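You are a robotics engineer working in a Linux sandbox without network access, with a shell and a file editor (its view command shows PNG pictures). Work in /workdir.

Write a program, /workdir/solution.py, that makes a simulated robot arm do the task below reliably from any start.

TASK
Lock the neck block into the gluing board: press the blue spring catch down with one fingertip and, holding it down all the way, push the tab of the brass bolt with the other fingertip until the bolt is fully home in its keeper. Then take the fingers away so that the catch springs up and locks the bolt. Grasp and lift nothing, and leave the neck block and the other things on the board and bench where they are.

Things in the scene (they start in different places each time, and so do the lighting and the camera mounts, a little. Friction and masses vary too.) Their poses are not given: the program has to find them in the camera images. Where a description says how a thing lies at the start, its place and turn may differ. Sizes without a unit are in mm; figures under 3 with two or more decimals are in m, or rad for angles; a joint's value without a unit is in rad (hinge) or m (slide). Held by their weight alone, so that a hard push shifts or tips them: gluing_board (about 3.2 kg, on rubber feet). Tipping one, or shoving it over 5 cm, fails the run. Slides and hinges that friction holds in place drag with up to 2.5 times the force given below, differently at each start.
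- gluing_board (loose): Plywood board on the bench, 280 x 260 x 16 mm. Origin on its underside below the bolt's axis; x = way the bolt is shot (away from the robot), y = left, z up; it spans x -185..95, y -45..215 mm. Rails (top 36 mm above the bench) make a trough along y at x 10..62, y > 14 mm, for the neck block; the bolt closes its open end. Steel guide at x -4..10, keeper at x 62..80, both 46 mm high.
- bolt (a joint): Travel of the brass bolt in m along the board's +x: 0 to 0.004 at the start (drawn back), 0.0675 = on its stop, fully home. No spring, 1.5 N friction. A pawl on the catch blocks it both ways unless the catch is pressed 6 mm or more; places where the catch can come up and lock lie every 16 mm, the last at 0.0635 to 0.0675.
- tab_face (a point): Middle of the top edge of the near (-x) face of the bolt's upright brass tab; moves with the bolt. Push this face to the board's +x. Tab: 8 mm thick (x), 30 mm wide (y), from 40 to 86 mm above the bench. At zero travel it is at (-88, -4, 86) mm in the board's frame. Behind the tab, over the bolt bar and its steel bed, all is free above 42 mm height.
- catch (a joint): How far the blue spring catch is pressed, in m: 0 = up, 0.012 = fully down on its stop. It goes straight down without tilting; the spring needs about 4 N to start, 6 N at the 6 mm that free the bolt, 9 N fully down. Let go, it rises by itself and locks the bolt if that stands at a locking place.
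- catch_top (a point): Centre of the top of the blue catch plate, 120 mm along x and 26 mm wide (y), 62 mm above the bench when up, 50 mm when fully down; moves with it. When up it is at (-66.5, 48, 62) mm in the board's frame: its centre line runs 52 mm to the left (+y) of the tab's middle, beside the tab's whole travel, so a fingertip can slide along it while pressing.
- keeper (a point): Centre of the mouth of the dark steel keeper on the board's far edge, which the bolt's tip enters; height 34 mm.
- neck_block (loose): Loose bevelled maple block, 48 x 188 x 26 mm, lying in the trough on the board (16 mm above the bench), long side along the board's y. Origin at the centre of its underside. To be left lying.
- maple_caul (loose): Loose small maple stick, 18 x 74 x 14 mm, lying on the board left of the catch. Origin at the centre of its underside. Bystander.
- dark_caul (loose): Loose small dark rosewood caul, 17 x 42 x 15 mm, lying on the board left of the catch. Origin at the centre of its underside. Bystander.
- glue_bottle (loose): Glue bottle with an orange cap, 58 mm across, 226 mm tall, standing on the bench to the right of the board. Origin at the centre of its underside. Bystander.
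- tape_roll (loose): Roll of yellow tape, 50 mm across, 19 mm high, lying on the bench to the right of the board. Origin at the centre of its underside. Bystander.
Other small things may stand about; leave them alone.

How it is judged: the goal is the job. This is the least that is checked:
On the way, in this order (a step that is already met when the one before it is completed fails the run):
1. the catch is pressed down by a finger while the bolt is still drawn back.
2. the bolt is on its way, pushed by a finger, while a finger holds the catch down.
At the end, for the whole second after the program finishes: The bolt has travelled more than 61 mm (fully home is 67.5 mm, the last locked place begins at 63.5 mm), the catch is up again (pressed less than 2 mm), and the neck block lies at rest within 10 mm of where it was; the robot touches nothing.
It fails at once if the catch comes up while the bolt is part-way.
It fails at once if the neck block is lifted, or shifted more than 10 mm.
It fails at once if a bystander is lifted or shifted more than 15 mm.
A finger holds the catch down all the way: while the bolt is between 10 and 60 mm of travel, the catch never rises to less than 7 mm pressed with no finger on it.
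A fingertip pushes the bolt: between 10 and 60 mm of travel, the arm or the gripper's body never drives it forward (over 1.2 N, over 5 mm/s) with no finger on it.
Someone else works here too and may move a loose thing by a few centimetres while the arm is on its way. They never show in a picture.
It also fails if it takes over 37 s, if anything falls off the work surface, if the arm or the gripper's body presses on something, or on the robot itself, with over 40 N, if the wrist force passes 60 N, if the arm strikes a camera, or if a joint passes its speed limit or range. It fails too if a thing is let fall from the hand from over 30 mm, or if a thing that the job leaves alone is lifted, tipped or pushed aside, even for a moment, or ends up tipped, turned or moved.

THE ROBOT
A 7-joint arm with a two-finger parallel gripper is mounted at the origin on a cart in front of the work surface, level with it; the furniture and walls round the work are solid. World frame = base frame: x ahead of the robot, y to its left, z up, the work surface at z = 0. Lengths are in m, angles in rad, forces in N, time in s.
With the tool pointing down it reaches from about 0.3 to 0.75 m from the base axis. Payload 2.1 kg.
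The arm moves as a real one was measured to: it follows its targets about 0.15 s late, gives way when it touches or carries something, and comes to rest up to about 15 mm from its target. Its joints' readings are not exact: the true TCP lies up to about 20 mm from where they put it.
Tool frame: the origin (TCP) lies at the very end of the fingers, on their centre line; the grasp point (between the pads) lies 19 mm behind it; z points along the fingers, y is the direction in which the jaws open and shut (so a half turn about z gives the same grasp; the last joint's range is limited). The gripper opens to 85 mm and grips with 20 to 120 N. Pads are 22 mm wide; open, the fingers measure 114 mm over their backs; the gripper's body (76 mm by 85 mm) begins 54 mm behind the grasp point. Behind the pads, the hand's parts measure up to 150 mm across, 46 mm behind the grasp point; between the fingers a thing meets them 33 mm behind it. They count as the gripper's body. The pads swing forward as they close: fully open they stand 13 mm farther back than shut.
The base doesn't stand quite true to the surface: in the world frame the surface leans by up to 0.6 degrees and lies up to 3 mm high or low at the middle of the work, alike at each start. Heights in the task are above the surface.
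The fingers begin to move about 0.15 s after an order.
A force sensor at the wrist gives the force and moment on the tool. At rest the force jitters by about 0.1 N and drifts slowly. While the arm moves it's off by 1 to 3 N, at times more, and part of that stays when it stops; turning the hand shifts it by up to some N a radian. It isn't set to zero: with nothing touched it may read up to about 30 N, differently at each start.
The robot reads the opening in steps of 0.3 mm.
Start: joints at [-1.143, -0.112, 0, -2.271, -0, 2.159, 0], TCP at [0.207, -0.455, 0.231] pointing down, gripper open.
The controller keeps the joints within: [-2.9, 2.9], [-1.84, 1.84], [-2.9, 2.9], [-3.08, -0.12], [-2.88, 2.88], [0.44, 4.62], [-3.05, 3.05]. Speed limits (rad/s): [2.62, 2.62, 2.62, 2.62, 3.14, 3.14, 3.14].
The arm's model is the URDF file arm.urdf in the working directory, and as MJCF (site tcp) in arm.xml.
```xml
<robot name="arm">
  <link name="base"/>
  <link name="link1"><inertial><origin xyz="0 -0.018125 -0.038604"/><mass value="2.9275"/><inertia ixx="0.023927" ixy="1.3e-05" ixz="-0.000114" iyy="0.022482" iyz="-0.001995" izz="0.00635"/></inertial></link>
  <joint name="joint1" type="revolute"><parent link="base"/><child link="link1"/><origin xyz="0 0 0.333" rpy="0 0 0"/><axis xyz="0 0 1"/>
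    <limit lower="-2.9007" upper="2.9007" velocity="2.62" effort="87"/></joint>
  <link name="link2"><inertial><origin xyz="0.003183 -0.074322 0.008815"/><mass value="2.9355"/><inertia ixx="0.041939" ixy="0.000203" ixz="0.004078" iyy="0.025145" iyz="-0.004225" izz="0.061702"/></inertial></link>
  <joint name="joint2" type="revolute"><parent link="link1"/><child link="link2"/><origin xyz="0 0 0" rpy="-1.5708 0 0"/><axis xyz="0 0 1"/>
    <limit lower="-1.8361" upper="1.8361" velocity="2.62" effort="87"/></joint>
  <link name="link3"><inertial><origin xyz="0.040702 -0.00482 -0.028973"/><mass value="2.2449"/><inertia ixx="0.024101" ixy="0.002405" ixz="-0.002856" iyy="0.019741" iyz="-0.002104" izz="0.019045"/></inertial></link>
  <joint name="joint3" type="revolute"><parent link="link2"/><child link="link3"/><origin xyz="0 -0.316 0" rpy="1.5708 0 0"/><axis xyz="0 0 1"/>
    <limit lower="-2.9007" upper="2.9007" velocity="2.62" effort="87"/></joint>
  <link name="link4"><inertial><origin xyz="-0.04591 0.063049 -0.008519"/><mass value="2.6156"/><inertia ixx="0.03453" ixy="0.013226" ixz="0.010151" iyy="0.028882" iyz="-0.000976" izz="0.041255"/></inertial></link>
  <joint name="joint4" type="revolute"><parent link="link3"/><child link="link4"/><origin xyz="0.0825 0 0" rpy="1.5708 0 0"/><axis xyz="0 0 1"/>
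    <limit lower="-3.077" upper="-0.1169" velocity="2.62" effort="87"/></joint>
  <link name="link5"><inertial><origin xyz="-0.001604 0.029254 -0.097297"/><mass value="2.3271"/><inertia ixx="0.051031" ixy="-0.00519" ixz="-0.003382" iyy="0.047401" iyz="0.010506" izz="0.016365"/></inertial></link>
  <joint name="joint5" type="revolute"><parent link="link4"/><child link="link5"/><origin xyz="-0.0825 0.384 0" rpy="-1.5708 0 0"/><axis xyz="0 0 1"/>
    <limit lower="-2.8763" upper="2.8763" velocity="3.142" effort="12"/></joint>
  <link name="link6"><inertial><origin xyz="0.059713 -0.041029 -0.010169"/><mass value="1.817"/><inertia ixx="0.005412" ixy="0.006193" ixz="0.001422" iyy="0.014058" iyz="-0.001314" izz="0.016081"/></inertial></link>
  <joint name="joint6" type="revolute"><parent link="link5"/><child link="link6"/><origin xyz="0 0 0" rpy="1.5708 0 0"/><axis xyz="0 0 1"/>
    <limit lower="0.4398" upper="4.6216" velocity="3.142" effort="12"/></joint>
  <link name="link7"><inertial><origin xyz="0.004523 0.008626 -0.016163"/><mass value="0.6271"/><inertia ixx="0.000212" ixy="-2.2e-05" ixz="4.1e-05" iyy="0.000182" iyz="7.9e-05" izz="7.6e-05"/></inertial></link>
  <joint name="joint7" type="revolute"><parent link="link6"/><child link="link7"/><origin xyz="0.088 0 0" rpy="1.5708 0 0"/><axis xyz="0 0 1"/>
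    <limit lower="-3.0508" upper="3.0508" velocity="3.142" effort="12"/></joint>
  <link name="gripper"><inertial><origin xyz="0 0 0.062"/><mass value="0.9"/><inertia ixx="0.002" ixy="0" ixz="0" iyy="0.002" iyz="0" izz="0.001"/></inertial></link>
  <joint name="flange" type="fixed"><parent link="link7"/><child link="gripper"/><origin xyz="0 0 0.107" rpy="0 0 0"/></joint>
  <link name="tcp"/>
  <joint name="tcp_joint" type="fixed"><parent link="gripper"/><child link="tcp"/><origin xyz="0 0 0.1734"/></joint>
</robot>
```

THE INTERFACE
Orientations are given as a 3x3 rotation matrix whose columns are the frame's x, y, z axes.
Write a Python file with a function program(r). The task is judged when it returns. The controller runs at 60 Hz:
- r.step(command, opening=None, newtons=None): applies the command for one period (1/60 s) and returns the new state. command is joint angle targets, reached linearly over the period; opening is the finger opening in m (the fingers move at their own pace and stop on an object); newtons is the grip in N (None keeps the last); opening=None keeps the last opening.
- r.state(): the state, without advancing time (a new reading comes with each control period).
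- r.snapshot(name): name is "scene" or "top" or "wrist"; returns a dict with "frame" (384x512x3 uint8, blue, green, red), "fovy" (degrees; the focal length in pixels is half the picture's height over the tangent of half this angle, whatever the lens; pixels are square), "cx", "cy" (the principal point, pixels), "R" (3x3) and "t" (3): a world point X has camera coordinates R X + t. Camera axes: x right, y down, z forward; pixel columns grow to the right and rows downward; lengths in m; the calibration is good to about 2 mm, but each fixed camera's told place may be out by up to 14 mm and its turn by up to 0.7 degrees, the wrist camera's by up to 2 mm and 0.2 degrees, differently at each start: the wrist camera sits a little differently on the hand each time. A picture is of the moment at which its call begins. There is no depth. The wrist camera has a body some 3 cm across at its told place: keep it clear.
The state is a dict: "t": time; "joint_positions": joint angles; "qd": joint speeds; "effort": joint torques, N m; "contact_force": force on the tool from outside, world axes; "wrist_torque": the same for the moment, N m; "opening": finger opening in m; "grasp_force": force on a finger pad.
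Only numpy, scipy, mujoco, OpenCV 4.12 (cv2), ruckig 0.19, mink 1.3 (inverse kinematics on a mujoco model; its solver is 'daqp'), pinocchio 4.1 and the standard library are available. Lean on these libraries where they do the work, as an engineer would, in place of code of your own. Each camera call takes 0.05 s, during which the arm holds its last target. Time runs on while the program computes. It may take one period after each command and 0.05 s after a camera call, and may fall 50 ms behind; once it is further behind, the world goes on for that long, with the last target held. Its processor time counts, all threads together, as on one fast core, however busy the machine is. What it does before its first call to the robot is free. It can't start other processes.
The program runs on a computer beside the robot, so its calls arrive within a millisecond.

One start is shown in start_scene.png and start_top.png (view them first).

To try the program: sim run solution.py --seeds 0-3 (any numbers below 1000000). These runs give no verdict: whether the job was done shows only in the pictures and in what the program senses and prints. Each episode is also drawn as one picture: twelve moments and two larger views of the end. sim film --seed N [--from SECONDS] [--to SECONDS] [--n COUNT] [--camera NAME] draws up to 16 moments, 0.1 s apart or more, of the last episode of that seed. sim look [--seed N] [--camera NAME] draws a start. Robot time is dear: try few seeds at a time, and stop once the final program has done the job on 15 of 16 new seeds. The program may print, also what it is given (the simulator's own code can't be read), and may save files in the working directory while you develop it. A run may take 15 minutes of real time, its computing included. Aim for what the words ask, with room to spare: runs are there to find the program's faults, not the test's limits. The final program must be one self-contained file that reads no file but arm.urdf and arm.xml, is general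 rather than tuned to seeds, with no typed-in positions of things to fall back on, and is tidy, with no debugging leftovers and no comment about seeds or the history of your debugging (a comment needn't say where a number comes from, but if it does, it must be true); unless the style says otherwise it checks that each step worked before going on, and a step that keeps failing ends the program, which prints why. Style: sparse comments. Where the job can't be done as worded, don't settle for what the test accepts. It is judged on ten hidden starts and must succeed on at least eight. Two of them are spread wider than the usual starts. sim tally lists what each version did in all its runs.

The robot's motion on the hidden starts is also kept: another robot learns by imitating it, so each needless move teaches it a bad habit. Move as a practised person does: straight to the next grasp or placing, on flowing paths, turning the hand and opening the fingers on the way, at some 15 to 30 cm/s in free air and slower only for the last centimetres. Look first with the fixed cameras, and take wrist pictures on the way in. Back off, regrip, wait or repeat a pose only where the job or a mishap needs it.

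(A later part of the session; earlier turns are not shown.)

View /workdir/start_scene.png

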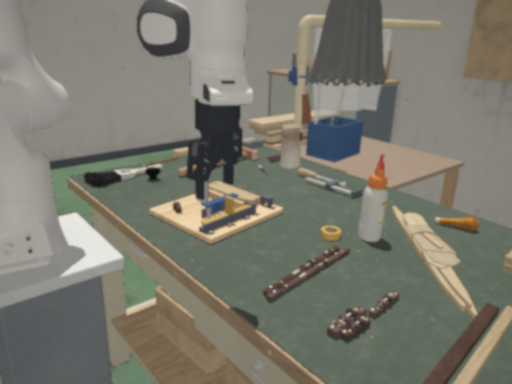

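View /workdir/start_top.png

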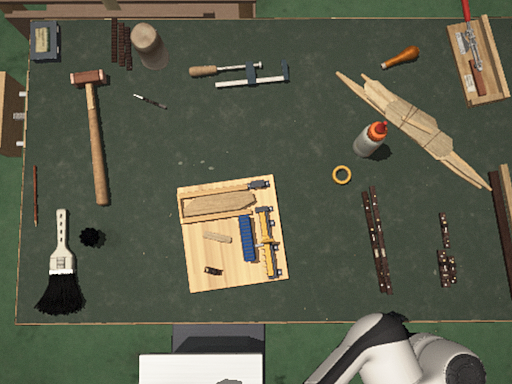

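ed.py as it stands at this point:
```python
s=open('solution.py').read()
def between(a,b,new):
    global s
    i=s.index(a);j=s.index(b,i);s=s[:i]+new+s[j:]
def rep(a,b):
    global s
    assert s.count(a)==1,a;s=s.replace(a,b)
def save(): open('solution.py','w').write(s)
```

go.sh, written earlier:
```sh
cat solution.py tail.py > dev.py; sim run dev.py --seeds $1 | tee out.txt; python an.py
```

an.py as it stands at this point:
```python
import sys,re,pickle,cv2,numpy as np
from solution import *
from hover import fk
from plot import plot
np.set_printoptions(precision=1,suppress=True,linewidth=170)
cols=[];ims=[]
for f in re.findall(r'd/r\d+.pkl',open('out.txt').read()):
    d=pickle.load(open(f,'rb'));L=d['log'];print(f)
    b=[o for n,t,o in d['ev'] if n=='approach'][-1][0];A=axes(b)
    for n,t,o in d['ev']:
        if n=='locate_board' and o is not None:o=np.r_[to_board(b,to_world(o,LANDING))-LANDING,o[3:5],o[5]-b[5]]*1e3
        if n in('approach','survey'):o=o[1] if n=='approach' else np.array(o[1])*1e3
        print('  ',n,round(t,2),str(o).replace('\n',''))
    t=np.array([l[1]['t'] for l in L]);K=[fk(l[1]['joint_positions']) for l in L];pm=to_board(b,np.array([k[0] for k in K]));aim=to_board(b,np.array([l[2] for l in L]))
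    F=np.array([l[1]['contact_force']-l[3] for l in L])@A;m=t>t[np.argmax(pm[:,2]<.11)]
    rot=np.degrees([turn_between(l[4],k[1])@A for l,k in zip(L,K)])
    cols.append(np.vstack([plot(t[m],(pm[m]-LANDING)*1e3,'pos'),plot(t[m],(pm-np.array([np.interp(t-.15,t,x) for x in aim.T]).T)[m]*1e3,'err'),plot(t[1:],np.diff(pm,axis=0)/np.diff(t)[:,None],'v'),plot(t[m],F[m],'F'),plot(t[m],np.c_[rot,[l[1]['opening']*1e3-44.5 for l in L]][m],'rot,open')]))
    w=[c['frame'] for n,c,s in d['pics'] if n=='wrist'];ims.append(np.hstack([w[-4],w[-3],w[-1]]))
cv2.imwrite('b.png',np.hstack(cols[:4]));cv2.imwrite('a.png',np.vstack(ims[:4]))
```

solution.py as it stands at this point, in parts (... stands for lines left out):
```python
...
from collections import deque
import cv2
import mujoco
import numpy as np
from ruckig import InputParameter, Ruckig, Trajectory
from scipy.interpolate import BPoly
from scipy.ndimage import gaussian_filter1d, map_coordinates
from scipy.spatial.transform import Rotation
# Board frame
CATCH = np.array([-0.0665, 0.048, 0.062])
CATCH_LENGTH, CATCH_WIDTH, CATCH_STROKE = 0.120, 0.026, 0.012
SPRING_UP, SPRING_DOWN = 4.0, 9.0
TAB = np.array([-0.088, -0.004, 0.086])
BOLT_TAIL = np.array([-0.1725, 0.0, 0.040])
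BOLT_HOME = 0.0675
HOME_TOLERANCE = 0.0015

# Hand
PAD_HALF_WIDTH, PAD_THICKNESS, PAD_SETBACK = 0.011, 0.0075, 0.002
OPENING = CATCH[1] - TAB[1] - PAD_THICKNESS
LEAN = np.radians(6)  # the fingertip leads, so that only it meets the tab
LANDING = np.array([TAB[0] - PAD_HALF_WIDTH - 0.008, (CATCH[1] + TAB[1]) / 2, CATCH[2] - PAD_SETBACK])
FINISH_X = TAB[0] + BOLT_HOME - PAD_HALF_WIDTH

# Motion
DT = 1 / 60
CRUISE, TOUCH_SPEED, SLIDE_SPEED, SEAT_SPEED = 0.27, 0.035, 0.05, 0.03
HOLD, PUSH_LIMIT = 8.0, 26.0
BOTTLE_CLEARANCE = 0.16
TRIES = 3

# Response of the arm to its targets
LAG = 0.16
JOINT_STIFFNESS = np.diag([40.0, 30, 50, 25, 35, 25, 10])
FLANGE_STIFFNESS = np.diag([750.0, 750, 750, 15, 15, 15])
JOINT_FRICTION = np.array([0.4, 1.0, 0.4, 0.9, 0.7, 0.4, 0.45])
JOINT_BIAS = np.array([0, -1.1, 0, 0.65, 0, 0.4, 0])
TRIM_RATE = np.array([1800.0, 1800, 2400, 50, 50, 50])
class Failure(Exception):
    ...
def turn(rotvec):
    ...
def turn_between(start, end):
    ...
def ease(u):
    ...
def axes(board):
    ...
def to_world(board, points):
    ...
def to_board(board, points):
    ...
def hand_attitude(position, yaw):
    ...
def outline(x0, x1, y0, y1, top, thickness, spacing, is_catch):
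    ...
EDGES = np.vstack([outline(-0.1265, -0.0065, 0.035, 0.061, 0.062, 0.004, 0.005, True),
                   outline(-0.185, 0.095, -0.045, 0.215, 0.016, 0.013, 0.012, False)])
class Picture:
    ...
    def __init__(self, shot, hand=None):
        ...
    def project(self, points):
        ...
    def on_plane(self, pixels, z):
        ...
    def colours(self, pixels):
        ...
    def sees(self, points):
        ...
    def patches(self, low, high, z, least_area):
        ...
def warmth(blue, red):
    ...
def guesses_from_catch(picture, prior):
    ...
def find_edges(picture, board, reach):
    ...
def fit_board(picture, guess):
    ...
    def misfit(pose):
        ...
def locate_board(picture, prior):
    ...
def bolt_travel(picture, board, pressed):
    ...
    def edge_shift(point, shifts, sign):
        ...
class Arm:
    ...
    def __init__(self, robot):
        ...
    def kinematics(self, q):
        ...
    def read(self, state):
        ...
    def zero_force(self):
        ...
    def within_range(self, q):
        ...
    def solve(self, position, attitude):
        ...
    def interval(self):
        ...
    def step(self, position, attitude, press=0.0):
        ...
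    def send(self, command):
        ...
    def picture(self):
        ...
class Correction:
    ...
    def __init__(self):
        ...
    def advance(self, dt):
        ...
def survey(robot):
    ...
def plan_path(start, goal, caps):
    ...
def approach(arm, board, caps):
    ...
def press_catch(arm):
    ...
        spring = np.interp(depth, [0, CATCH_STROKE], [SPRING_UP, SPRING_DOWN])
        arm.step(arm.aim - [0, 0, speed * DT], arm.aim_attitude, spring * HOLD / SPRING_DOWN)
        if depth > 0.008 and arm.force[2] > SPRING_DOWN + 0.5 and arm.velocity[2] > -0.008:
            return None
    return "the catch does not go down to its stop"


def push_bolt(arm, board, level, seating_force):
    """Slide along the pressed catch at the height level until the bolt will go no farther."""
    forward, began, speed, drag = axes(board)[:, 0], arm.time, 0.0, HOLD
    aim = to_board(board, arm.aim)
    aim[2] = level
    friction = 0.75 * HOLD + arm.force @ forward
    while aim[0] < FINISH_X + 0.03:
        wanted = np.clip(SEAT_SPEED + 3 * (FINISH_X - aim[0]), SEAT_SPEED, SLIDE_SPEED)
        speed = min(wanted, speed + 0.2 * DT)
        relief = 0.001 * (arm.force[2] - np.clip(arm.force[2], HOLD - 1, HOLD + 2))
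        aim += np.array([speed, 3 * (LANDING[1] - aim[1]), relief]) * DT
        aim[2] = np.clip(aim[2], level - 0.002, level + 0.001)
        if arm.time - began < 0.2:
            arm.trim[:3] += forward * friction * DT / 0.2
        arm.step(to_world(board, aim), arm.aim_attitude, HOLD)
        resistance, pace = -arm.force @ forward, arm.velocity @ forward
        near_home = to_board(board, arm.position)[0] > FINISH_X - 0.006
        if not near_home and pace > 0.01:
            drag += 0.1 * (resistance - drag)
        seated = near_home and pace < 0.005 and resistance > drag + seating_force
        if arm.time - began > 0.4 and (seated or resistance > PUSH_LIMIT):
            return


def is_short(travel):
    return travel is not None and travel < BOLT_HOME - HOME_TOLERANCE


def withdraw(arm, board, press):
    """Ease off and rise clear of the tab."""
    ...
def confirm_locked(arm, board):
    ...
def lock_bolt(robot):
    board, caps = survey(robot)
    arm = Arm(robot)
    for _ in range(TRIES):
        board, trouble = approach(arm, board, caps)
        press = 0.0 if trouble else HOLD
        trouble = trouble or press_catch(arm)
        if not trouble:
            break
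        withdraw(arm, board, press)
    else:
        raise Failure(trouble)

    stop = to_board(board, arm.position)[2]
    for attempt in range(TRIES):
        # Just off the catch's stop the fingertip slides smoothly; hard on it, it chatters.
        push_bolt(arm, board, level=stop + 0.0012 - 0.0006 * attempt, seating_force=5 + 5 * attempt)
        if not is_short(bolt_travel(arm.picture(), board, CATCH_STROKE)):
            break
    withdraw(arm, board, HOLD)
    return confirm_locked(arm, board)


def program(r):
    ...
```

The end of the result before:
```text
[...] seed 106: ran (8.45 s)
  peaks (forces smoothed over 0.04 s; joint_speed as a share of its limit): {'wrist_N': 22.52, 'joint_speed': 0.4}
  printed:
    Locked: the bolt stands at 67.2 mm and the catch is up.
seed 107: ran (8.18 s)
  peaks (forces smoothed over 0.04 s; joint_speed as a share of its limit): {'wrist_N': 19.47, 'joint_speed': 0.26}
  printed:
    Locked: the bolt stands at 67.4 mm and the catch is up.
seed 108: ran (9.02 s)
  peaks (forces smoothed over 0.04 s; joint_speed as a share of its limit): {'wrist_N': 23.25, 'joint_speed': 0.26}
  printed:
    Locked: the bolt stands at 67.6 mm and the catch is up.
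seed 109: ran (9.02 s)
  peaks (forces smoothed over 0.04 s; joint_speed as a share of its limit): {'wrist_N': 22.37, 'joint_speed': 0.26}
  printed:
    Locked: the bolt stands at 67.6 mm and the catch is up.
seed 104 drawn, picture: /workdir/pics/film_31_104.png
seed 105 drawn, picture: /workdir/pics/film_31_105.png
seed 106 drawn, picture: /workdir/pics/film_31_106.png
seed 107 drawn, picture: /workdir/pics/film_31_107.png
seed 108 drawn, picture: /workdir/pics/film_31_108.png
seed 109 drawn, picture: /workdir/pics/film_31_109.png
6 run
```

```bash
cd /workdir; sim run solution.py --seeds 110-115 | grep -v drawn; sim tally | tail -3; python - <<'E'
import cv2,glob,numpy as np
ims=[cv2.resize(cv2.imread(glob.glob(f'pics/film_*_{s}.png')[0])[675:],(640,240),interpolation=cv2.INTER_AREA) for s in range(100,116)]
ims+=[ims[0]*0]*2
cv2.imwrite('a.png',np.vstack([np.hstack(ims[i:i+3]) for i in range(0,18,3)]))
E
grep -n '#' solution.py
```

View /workdir/a.png

```text
seed 110: ran (8.7 s)
  peaks (forces smoothed over 0.04 s; joint_speed as a share of its limit): {'wrist_N': 25.28, 'joint_speed': 0.31}
  printed:
    Locked: the bolt stands at 67.6 mm and the catch is up.
seed 111: ran (8.62 s)
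  peaks (forces smoothed over 0.04 s; joint_speed as a share of its limit): {'wrist_N': 21.61, 'joint_speed': 0.25}
  printed:
    Locked: the bolt stands at 67.4 mm and the catch is up.
seed 112: ran (8.63 s)
  peaks (forces smoothed over 0.04 s; joint_speed as a share of its limit): {'wrist_N': 22.12, 'joint_speed': 0.26}
  printed:
    Locked: the bolt stands at 67.2 mm and the catch is up.
seed 113: ran (8.83 s)
  peaks (forces smoothed over 0.04 s; joint_speed as a share of its limit): {'wrist_N': 22.51, 'joint_speed': 0.22}
  printed:
    Locked: the bolt stands at 67.4 mm and the catch is up.
seed 114: ran (8.45 s)
  peaks (forces smoothed over 0.04 s; joint_speed as a share of its limit): {'wrist_N': 19.41, 'joint_speed': 0.36}
  printed:
    Locked: the bolt stands at 67.2 mm and the catch is up.
seed 115: ran (8.63 s)
  peaks (forces smoothed over 0.04 s; joint_speed as a share of its limit): {'wrist_N': 22.41, 'joint_speed': 0.26}
  printed:
    Locked: the bolt stands at 67.4 mm and the catch is up.
6 run
version 8, devf.py: 1 runs, on seeds 22; peak wrist force 23 N, highest fall 0 mm, largest shift of a thing to be left alone 1 mm
version 9, devf.py: 1 runs, on seeds 20; peak wrist force 21 N, highest fall 0 mm, largest shift of a thing to be left alone 2 mm
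version 10, solution.py as it stands: 16 runs, on seeds 100-115; peak wrist force 25 N, highest fall 0 mm, largest shift of a thing to be left alone 5 mm
15:# Board frame
24:# Hand
27:LEAN = np.radians(6)  # the fingertip leads, so that only it meets the tab
31:# Motion
38:# Response of the arm to its targets
276:        q, moving = self.q_aim.copy(), [0, 1, 3, 4, 5, 6]  # the elbow stays upright
312:        # The target is held during the call; leading it keeps the arm flowing.
392:            wanted = 0.0  # line up before passing the top of the tab
498:        # Just off the catch's stop the fingertip slides smoothly; hard on it, it chatters.
```

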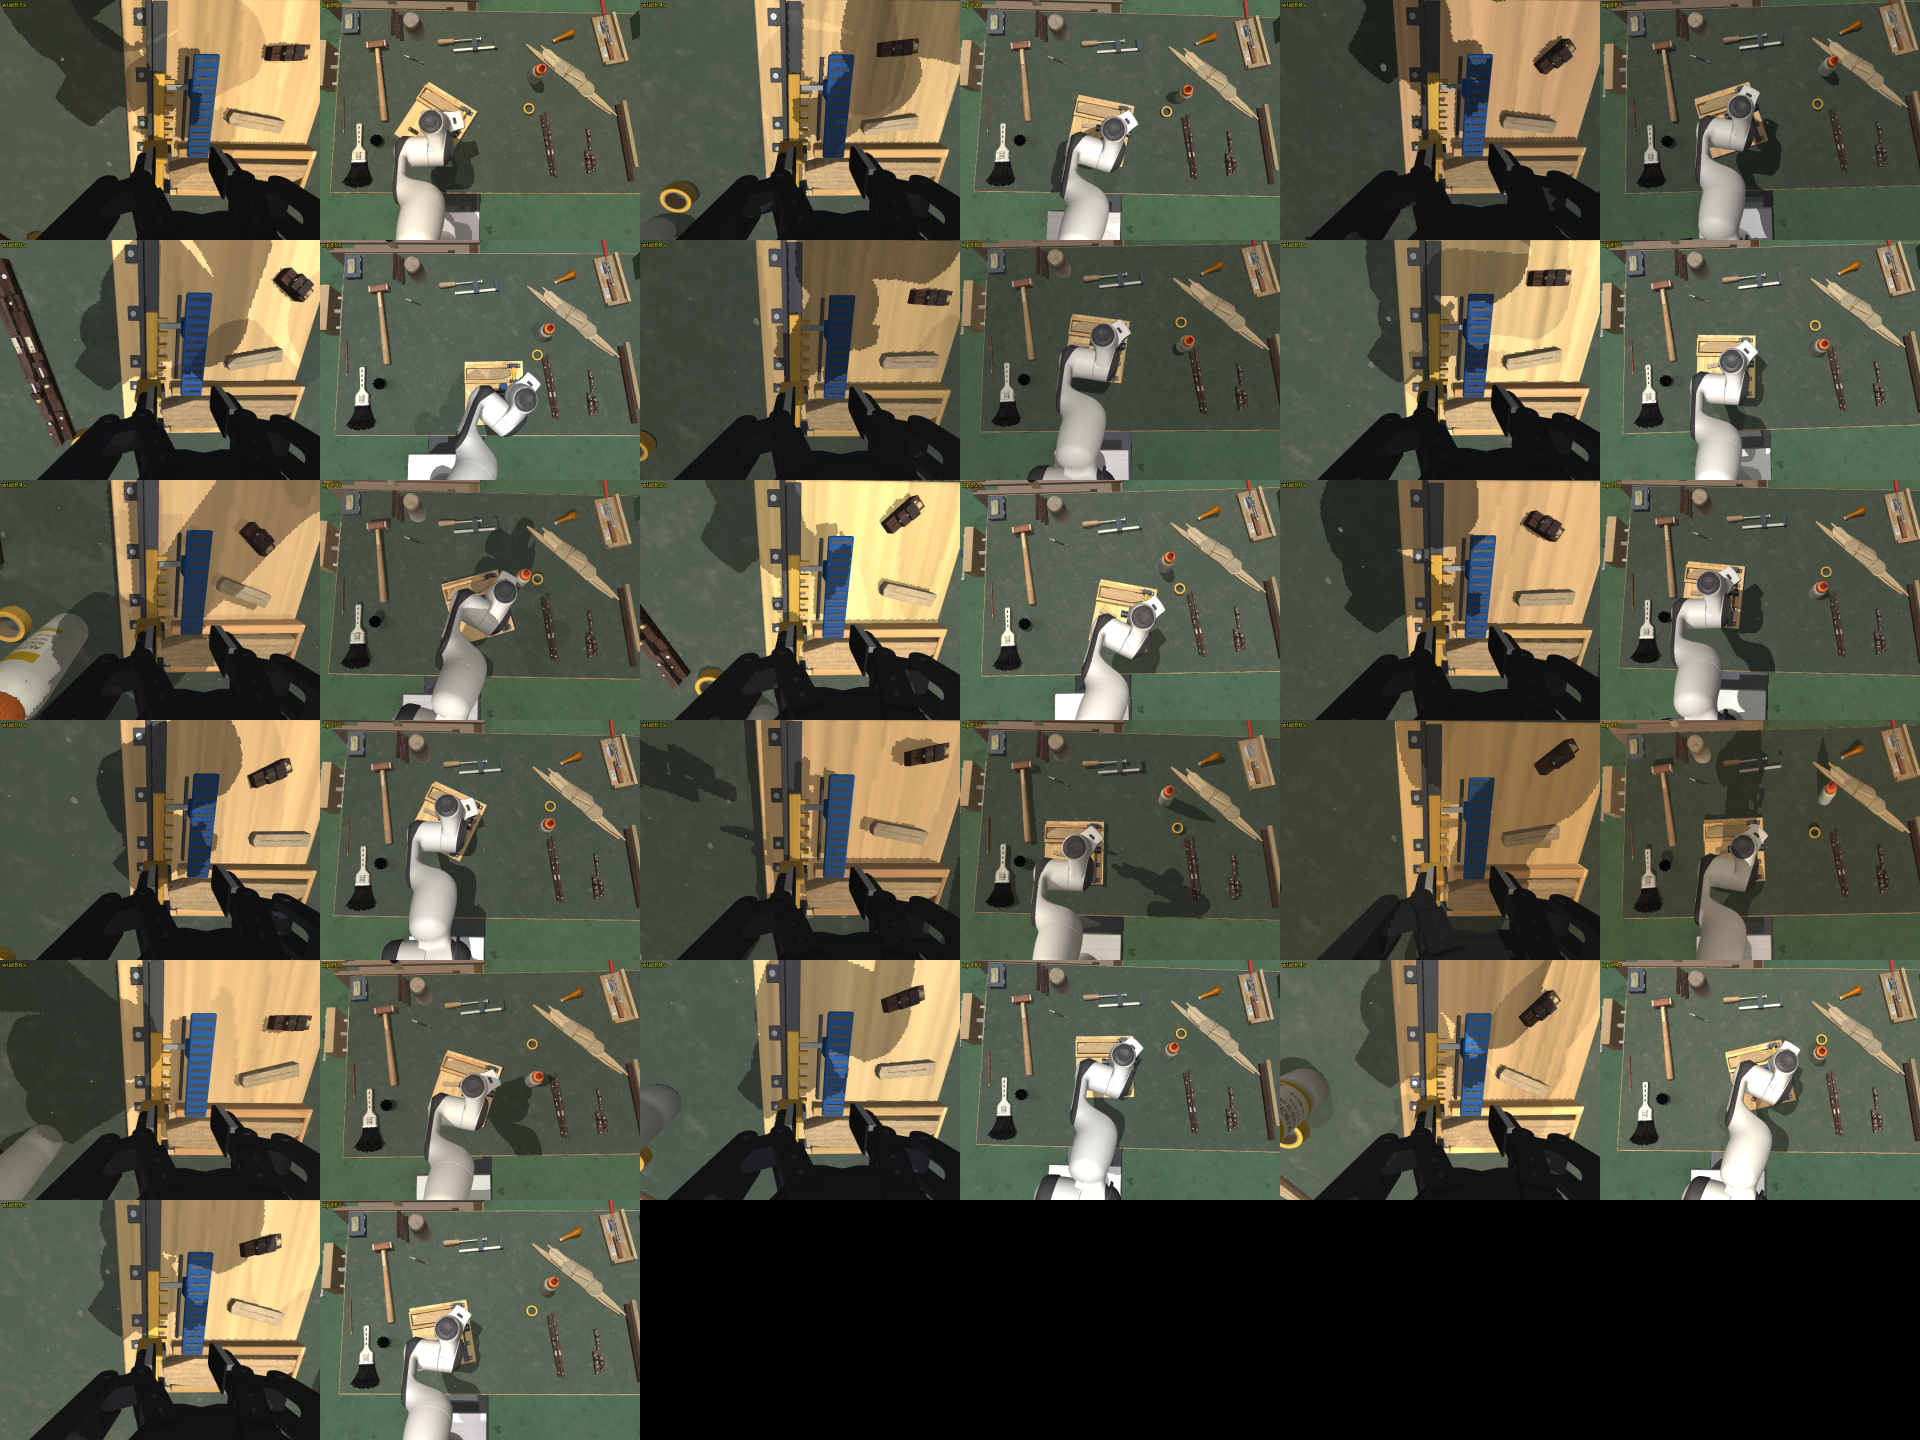

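```bash
cd /workdir; for s in $(seq 100 115); do sim film --seed $s --n 2 --camera top; done > films.txt; head -3 films.txt; python - <<'E'
import cv2,re,numpy as np
fs=re.findall(r'/workdir/\S+png',open('films.txt').read());o=[]
for f in fs:
    im=cv2.imread(f);w=im.shape[1]//2;a,b=im[:,:w],im[:,w:2*w]
    d=cv2.resize(np.clip(128+(b.astype(int)-a)*1.5,0,255).astype('u1'),(640,480))[70:400,140:560].copy();cv2.putText(d,f[-7:-4],(5,20),0,.7,(0,0,255),2);o.append(d)
print(im.shape,len(o))
cv2.imwrite('a.png',np.vstack([np.hstack(o[i:i+4]) for i in range(0,16,4)]))
E
```

View /workdir/a.png

```text
picture: /workdir/pics/part_0_100.png
picture: /workdir/pics/part_1_101.png
picture: /workdir/pics/part_2_102.png
(450, 1200, 3) 16
```

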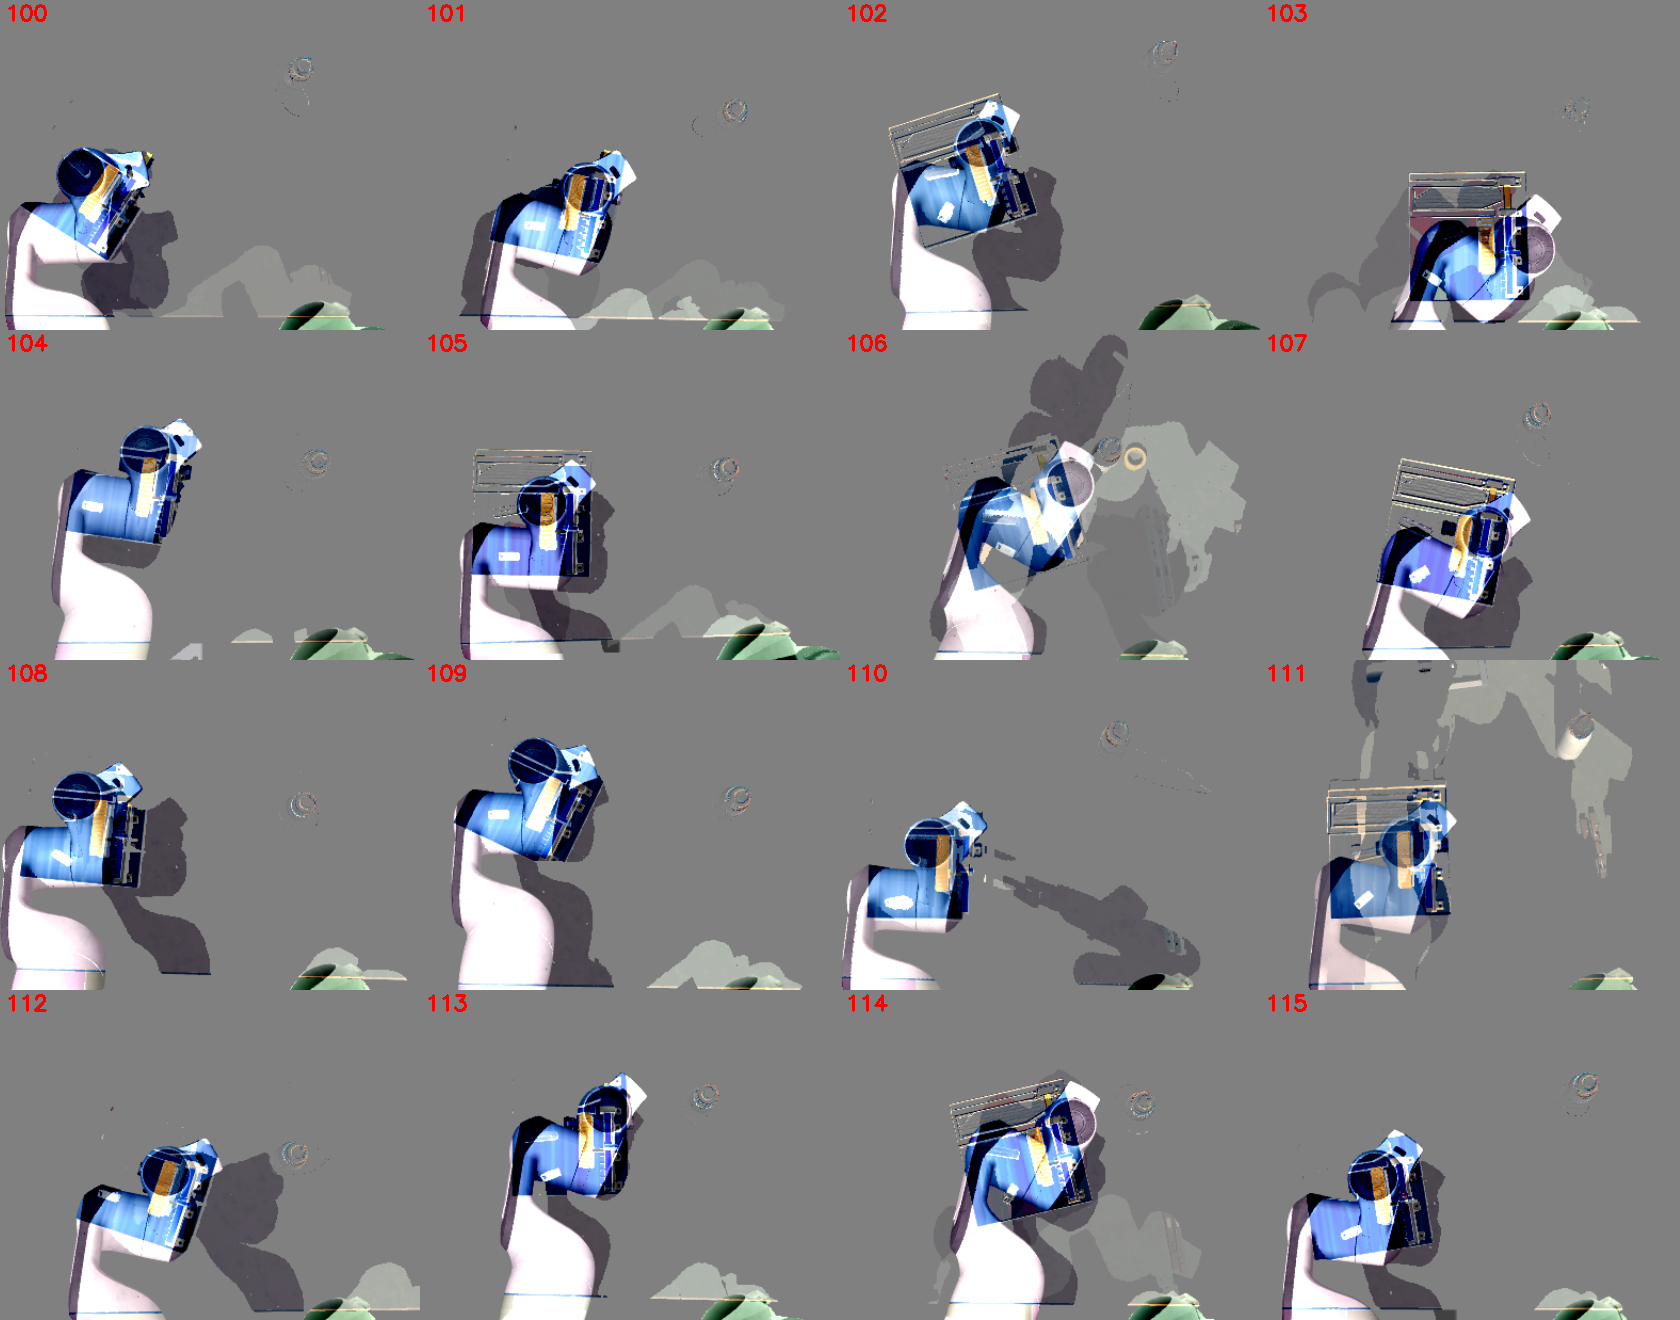

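```bash
cd /workdir; cp solution.py v10.py; python - <<'E'
from ed import *
between("def push_bolt","def is_short",'''def push_bolt(arm, board, level, finish):
    """Slide along the pressed catch at the height level to about x = finish. Returns the bolt's travel.

    The stroke is measured out by eye, since leaning on the bolt's stop would shift the board.
    """
    forward, began, speed, waited = axes(board)[:, 0], arm.time, 0.0, 0.0
    aim = np.r_[to_board(board, arm.position)[0], to_board(board, arm.aim)[1], level]
    preload = forward * (0.75 * HOLD + arm.force @ forward) + [0, 0, np.clip(arm.force[2] - HOLD, 0, 2)]
    look_due = aim[0] < finish - 0.03
    while waited < 0.6:
        at = to_board(board, arm.position)[0]
        if look_due and at > finish - 0.024:
            look_due = False
            picture = arm.picture()
            travel = bolt_travel(picture, board, CATCH_STROKE)
            if travel is not None:
                seen_finish = to_board(board, picture.hand[0])[0] + BOLT_HOME - travel
                finish = np.clip(seen_finish, finish - 0.005, finish + 0.005)
        dt, left = arm.interval, max(0, finish + OVERTRAVEL - aim[0])
        speed = min(SLIDE_SPEED, SEAT_SPEED + 5 * left, speed + 0.2 * dt, left / dt)
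        relief = 0.001 * (arm.force[2] - np.clip(arm.force[2], HOLD - 1, HOLD + 2))
        aim += np.array([speed, 3 * (LANDING[1] - aim[1]), relief]) * dt
        aim[2] = np.clip(aim[2], level - 0.002, level + 0.001)
        if arm.time - began < 0.2:
            arm.trim[:3] += preload * dt / 0.2
        arm.step(to_world(board, aim), arm.aim_attitude, HOLD)
        waited += dt * (left < 1e-6)
        arrived = waited > 0.1 and at > finish - 0.001 and arm.velocity @ forward < 0.006
        if arrived or (arm.time - began > 0.4 and -arm.force @ forward > PUSH_LIMIT):
            break
    return bolt_travel(arm.picture(), board, CATCH_STROKE)


''')
between("    stop = to_board","    withdraw(arm, board, HOLD)",'''    stop, finish = to_board(board, arm.position)[2], FINISH_X
    for attempt in range(TRIES):
        # Just off the catch's stop the fingertip slides smoothly; hard on it, it chatters.
        travel = push_bolt(arm, board, stop + 0.0012 - 0.0006 * attempt, finish)
        if not is_short(travel):
            break
        finish = min(to_board(board, arm.position)[0] + BOLT_HOME - travel, FINISH_X + 0.008)
''')
rep("HOME_TOLERANCE = 0.0015","HOME_TOLERANCE = 0.0015")
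rep("HOLD, PUSH_LIMIT = 8.0, 26.0","HOLD, PUSH_LIMIT = 8.0, 22.0\nOVERTRAVEL = 0.0015")
rep("0.27, 0.035, 0.05, 0.03","0.27, 0.035, 0.05, 0.014")
save()
s=open('an.py').read()
s=s.replace("    rot=np.deg","""    tp=[t for n,t,o in d['ev'] if n=='press_catch'][-1];te=[t for n,t,o in d['ev'] if n=='push_bolt'][-1];mm=(t>=tp)&(t<=te)
    g=[cv2.cvtColor(d['pics'][i][1]['frame'],cv2.COLOR_BGR2GRAY).astype('f4') for i in(0,-1)]
    print('   max push',(-F[mm,0]).max().round(1),'max rise off stop',((pm[mm,2].max()-pm[mm,2][0])*1e3).round(1),'end x',(pm[mm,0][-1]-FINISH_X)*1e3,'aim',(aim[mm,0][-1]-FINISH_X)*1e3)
    rot=np.deg""");open('an.py','w').write(s)
E
cat > diff.sh <<'E'
for s in $@; do sim film --seed $s --n 2 --camera top; done > films.txt; python - <<'P'
import cv2,re,numpy as np
fs=re.findall(r'/workdir/\S+png',open('films.txt').read());o=[]
for f in fs:
    im=cv2.imread(f);w=im.shape[1]//2;a,b=im[:,:w],im[:,w:2*w]
    d=cv2.resize(np.clip(128+(b.astype(int)-a)*1.5,0,255).astype('u1'),(640,480))[70:400,140:560].copy();cv2.putText(d,f[-7:-4],(5,20),0,.7,(0,0,255),2);o.append(d)
o+=[o[0]*0]*(-len(o)%4)
cv2.imwrite('c.png',np.vstack([np.hstack(o[i:i+4]) for i in range(0,len(o),4)]))
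P
E
sh go.sh 103,107,110 | grep -v -e locate_b -e drawn; sh diff.sh 103 107 110; sim tally | tail -2
```

View /workdir/b.png

View /workdir/c.png

```text
seed 103: ran (8.08 s)
  peaks (forces smoothed over 0.04 s; joint_speed as a share of its limit): {'wrist_N': 16.71, 'joint_speed': 0.5}
  printed:
    Locked: the bolt stands at 67.0 mm and the catch is up.
    d/r1298919.pkl
seed 107: ran (8.22 s)
  peaks (forces smoothed over 0.04 s; joint_speed as a share of its limit): {'wrist_N': 17.74, 'joint_speed': 0.26}
  printed:
    Locked: the bolt stands at 67.2 mm and the catch is up.
    d/r1331497.pkl
seed 110: ran (8.78 s)
  peaks (forces smoothed over 0.04 s; joint_speed as a share of its limit): {'wrist_N': 20.63, 'joint_speed': 0.3}
  printed:
    Locked: the bolt stands at 67.6 mm and the catch is up.
    d/r1599609.pkl
3 run
d/r1298919.pkl
   survey 0 [[ 663.6 -400.4] [ 996.9 -634.5]]
   approach 2.52 None
   press_catch 3.23 None
   bolt_travel 4.62 0.04459999999999993
   bolt_travel 5.2 0.06739999999999989
   push_bolt 5.2 0.06739999999999989
   withdraw 6.57 None
   bolt_travel 6.63 0.06699999999999989
   max push 14.0 max rise off stop 3.0 end x 0.5848441351189935 aim 1.895912411051654
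d/r1331497.pkl
   survey 0 [[ 694.  -344.6] [ 878.4 -521.5] [ 983.2 -676. ]]
   approach 2.68 None
   press_catch 3.37 None
   bolt_travel 4.73 0.044399999999999926
   bolt_travel 5.33 0.06739999999999989
   push_bolt 5.33 0.06739999999999989
   withdraw 6.7 None
   bolt_travel 6.77 0.06719999999999988
   max push 13.5 max rise off stop 3.2 end x 0.11987616235436399 aim 1.5317104410649227
d/r1599609.pkl
   survey 0 [[ 714.4 -332.9] [ 979.3 -658.8] [ 864.2 -516.6]]
   approach 3.3 None
   press_catch 3.95 None
   bolt_travel 5.33 0.04619999999999993
   bolt_travel 5.9 0.06759999999999988
   push_bolt 5.9 0.06759999999999988
   withdraw 7.27 None
   bolt_travel 7.33 0.06759999999999988
   max push 14.8 max rise off stop 2.8 end x -0.8895512810943584 aim 0.27691283084909857
version 11, dev.py: 3 runs, on seeds 103,107,110; peak wrist force 21 N, highest fall 0 mm, largest shift of a thing to be left alone 1 mm
The program as it stands hasn't run.
```

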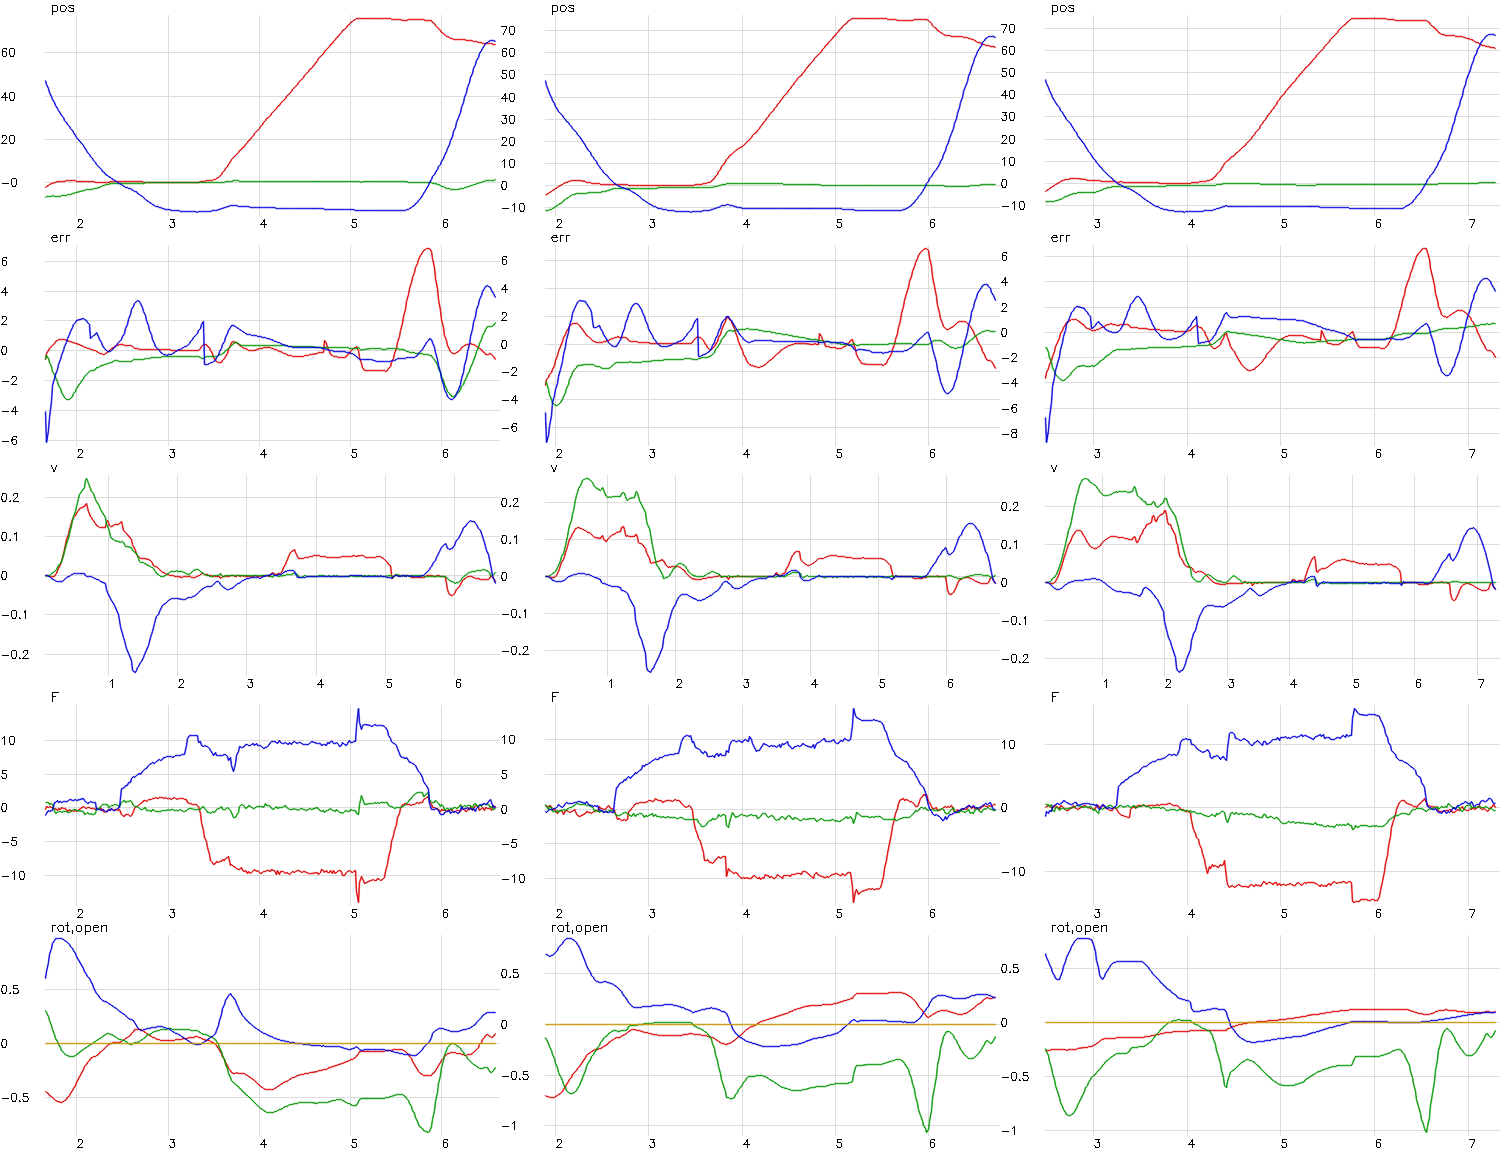

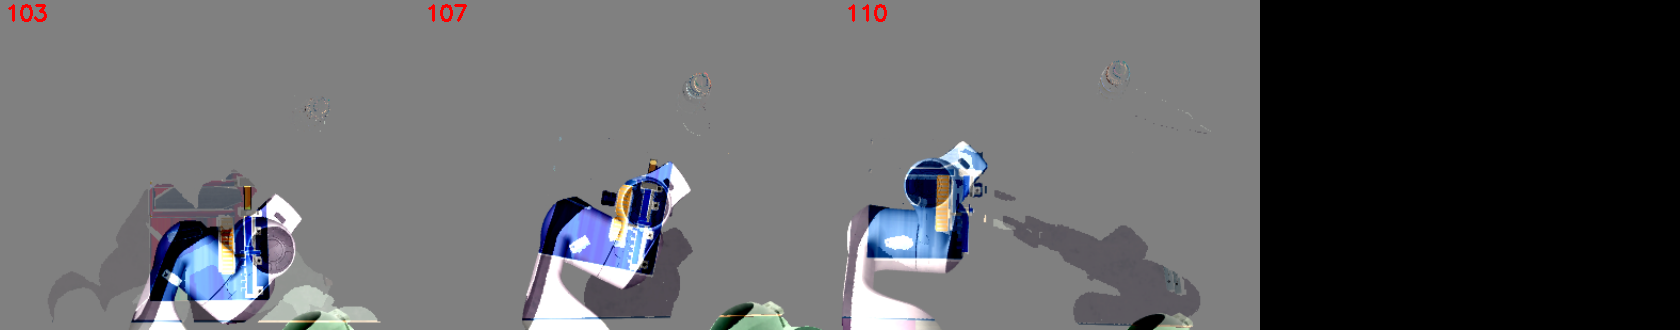

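```bash
cd /workdir; python - <<'E'
from ed import *
rep("HOLD, 0, 2)","HOLD, 0, 1)");rep("stop + 0.0012 - 0.0006 * attempt","stop + 0.001 - 0.0005 * attempt")
save()
E
sh go.sh 111,114 | grep -e seed -e peaks -e Locked -e Stopped -e 'max push' | grep -v drawn; sim run solution.py --seeds 200-205 | grep -v drawn; sim tally | tail -2
```

```text
seed 111: ran (8.65 s)
  peaks (forces smoothed over 0.04 s; joint_speed as a share of its limit): {'wrist_N': 19.05, 'joint_speed': 0.26}
    Locked: the bolt stands at 67.2 mm and the catch is up.
seed 114: ran (8.52 s)
  peaks (forces smoothed over 0.04 s; joint_speed as a share of its limit): {'wrist_N': 15.57, 'joint_speed': 0.36}
    Locked: the bolt stands at 67.4 mm and the catch is up.
   max push 15.4 max rise off stop 2.6 end x -0.1974336372239094 aim 1.5857782870194077
   max push 11.2 max rise off stop 2.0 end x 0.11829315861609097 aim 1.6989947032963402
seed 200: stopped at 2.98 s: the program stopped with an error, or used up its computing time (2.98 s)
  peaks (forces smoothed over 0.04 s; joint_speed as a share of its limit): {'wrist_N': 1.39, 'joint_speed': 0.26}
  printed:
    Traceback (most recent call last):
      File "/workdir/solution.py", line 519, in program
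        print(f"Locked: the bolt stands at {lock_bolt(r) * 1000:.1f} mm and the catch is up.")
                                            ~~~~~~~~~^^^
      File "/workdir/solution.py", line 497, in lock_bolt
        board, trouble = approach(arm, board, caps)
                         ~~~~~~~~^^^^^^^^^^^^^^^^^^
      File "/workdir/solution.py", line 397, in approach
        offset = correction.advance(dt)
      File "/workdir/solution.py", line 335, in advance
        self.planner.calculate(state, self.path)
        ~~~~~~~~~~~~~~~~~~~~~~^^^^^^^^^^^^^^^^^^
    ruckig.RuckigError: 
    [ruckig] error in step 2 in dof: 3 for t sync: 0.018530 input: 
    inp.current_position = [0.01721422598668008, 0.003077351223804407, 0.004572254501495776, 0.009268234371979694]
    inp.current_velocity = [-0.0005149610268855834, 0.0005149615346509058, 3.879563509008031e-05, 0.002575259165863081]
    inp.current_acceleration = [0.05558566517934066, -0.05558569247482148, 0, -0.2779528286884279]
    inp.target_position = [0.01721104549205604, 0.003080531723082348, 0.004572802524780498, 0.009284141051307634]
    inp.target_velocity = [0, 0, 0, 0]
    inp.target_acceleration = [0, 0, 0, 0]
    inp.max_velocity = [0.12, 0.12, 0.06, 0.6]
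    inp.max_acceleration = [0.4, 0.4, 0.3, 2]
    inp.max_jerk = [3, 3, 2, 15]
    inp.max_position = [inf, inf, inf, inf]
    inp.min_position = [-inf, -inf, -inf, -inf]
seed 201: ran (8.33 s)
  peaks (forces smoothed over 0.04 s; joint_speed as a share of its limit): {'wrist_N': 17.99, 'joint_speed': 0.24}
  printed:
    Locked: the bolt stands at 67.2 mm and the catch is up.
seed 202: ran (8.25 s)
  peaks (forces smoothed over 0.04 s; joint_speed as a share of its limit): {'wrist_N': 18.26, 'joint_speed': 0.44}
  printed:
    Locked: the bolt stands at 67.2 mm and the catch is up.
seed 203: ran (8.38 s)
  peaks (forces smoothed over 0.04 s; joint_speed as a share of its limit): {'wrist_N': 19.86, 'joint_speed': 0.25}
  printed:
    Locked: the bolt stands at 67.0 mm and the catch is up.
seed 204: ran (8.88 s)
  peaks (forces smoothed over 0.04 s; joint_speed as a share of its limit): {'wrist_N': 18.48, 'joint_speed': 0.25}
  printed:
    Locked: the bolt stands at 67.0 mm and the catch is up.
seed 205: ran (8.32 s)
  peaks (forces smoothed over 0.04 s; joint_speed as a share of its limit): {'wrist_N': 19.47, 'joint_speed': 0.25}
  printed:
    Locked: the bolt stands at 67.2 mm and the catch is up.
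6 run
version 12, dev.py: 2 runs, on seeds 111,114; peak wrist force 19 N, highest fall 0 mm, largest shift of a thing to be left alone 1 mm
version 13, solution.py as it stands: 6 runs, on seeds 200-205; peak wrist force 20 N, highest fall 0 mm, largest shift of a thing to be left alone 2 mm
```

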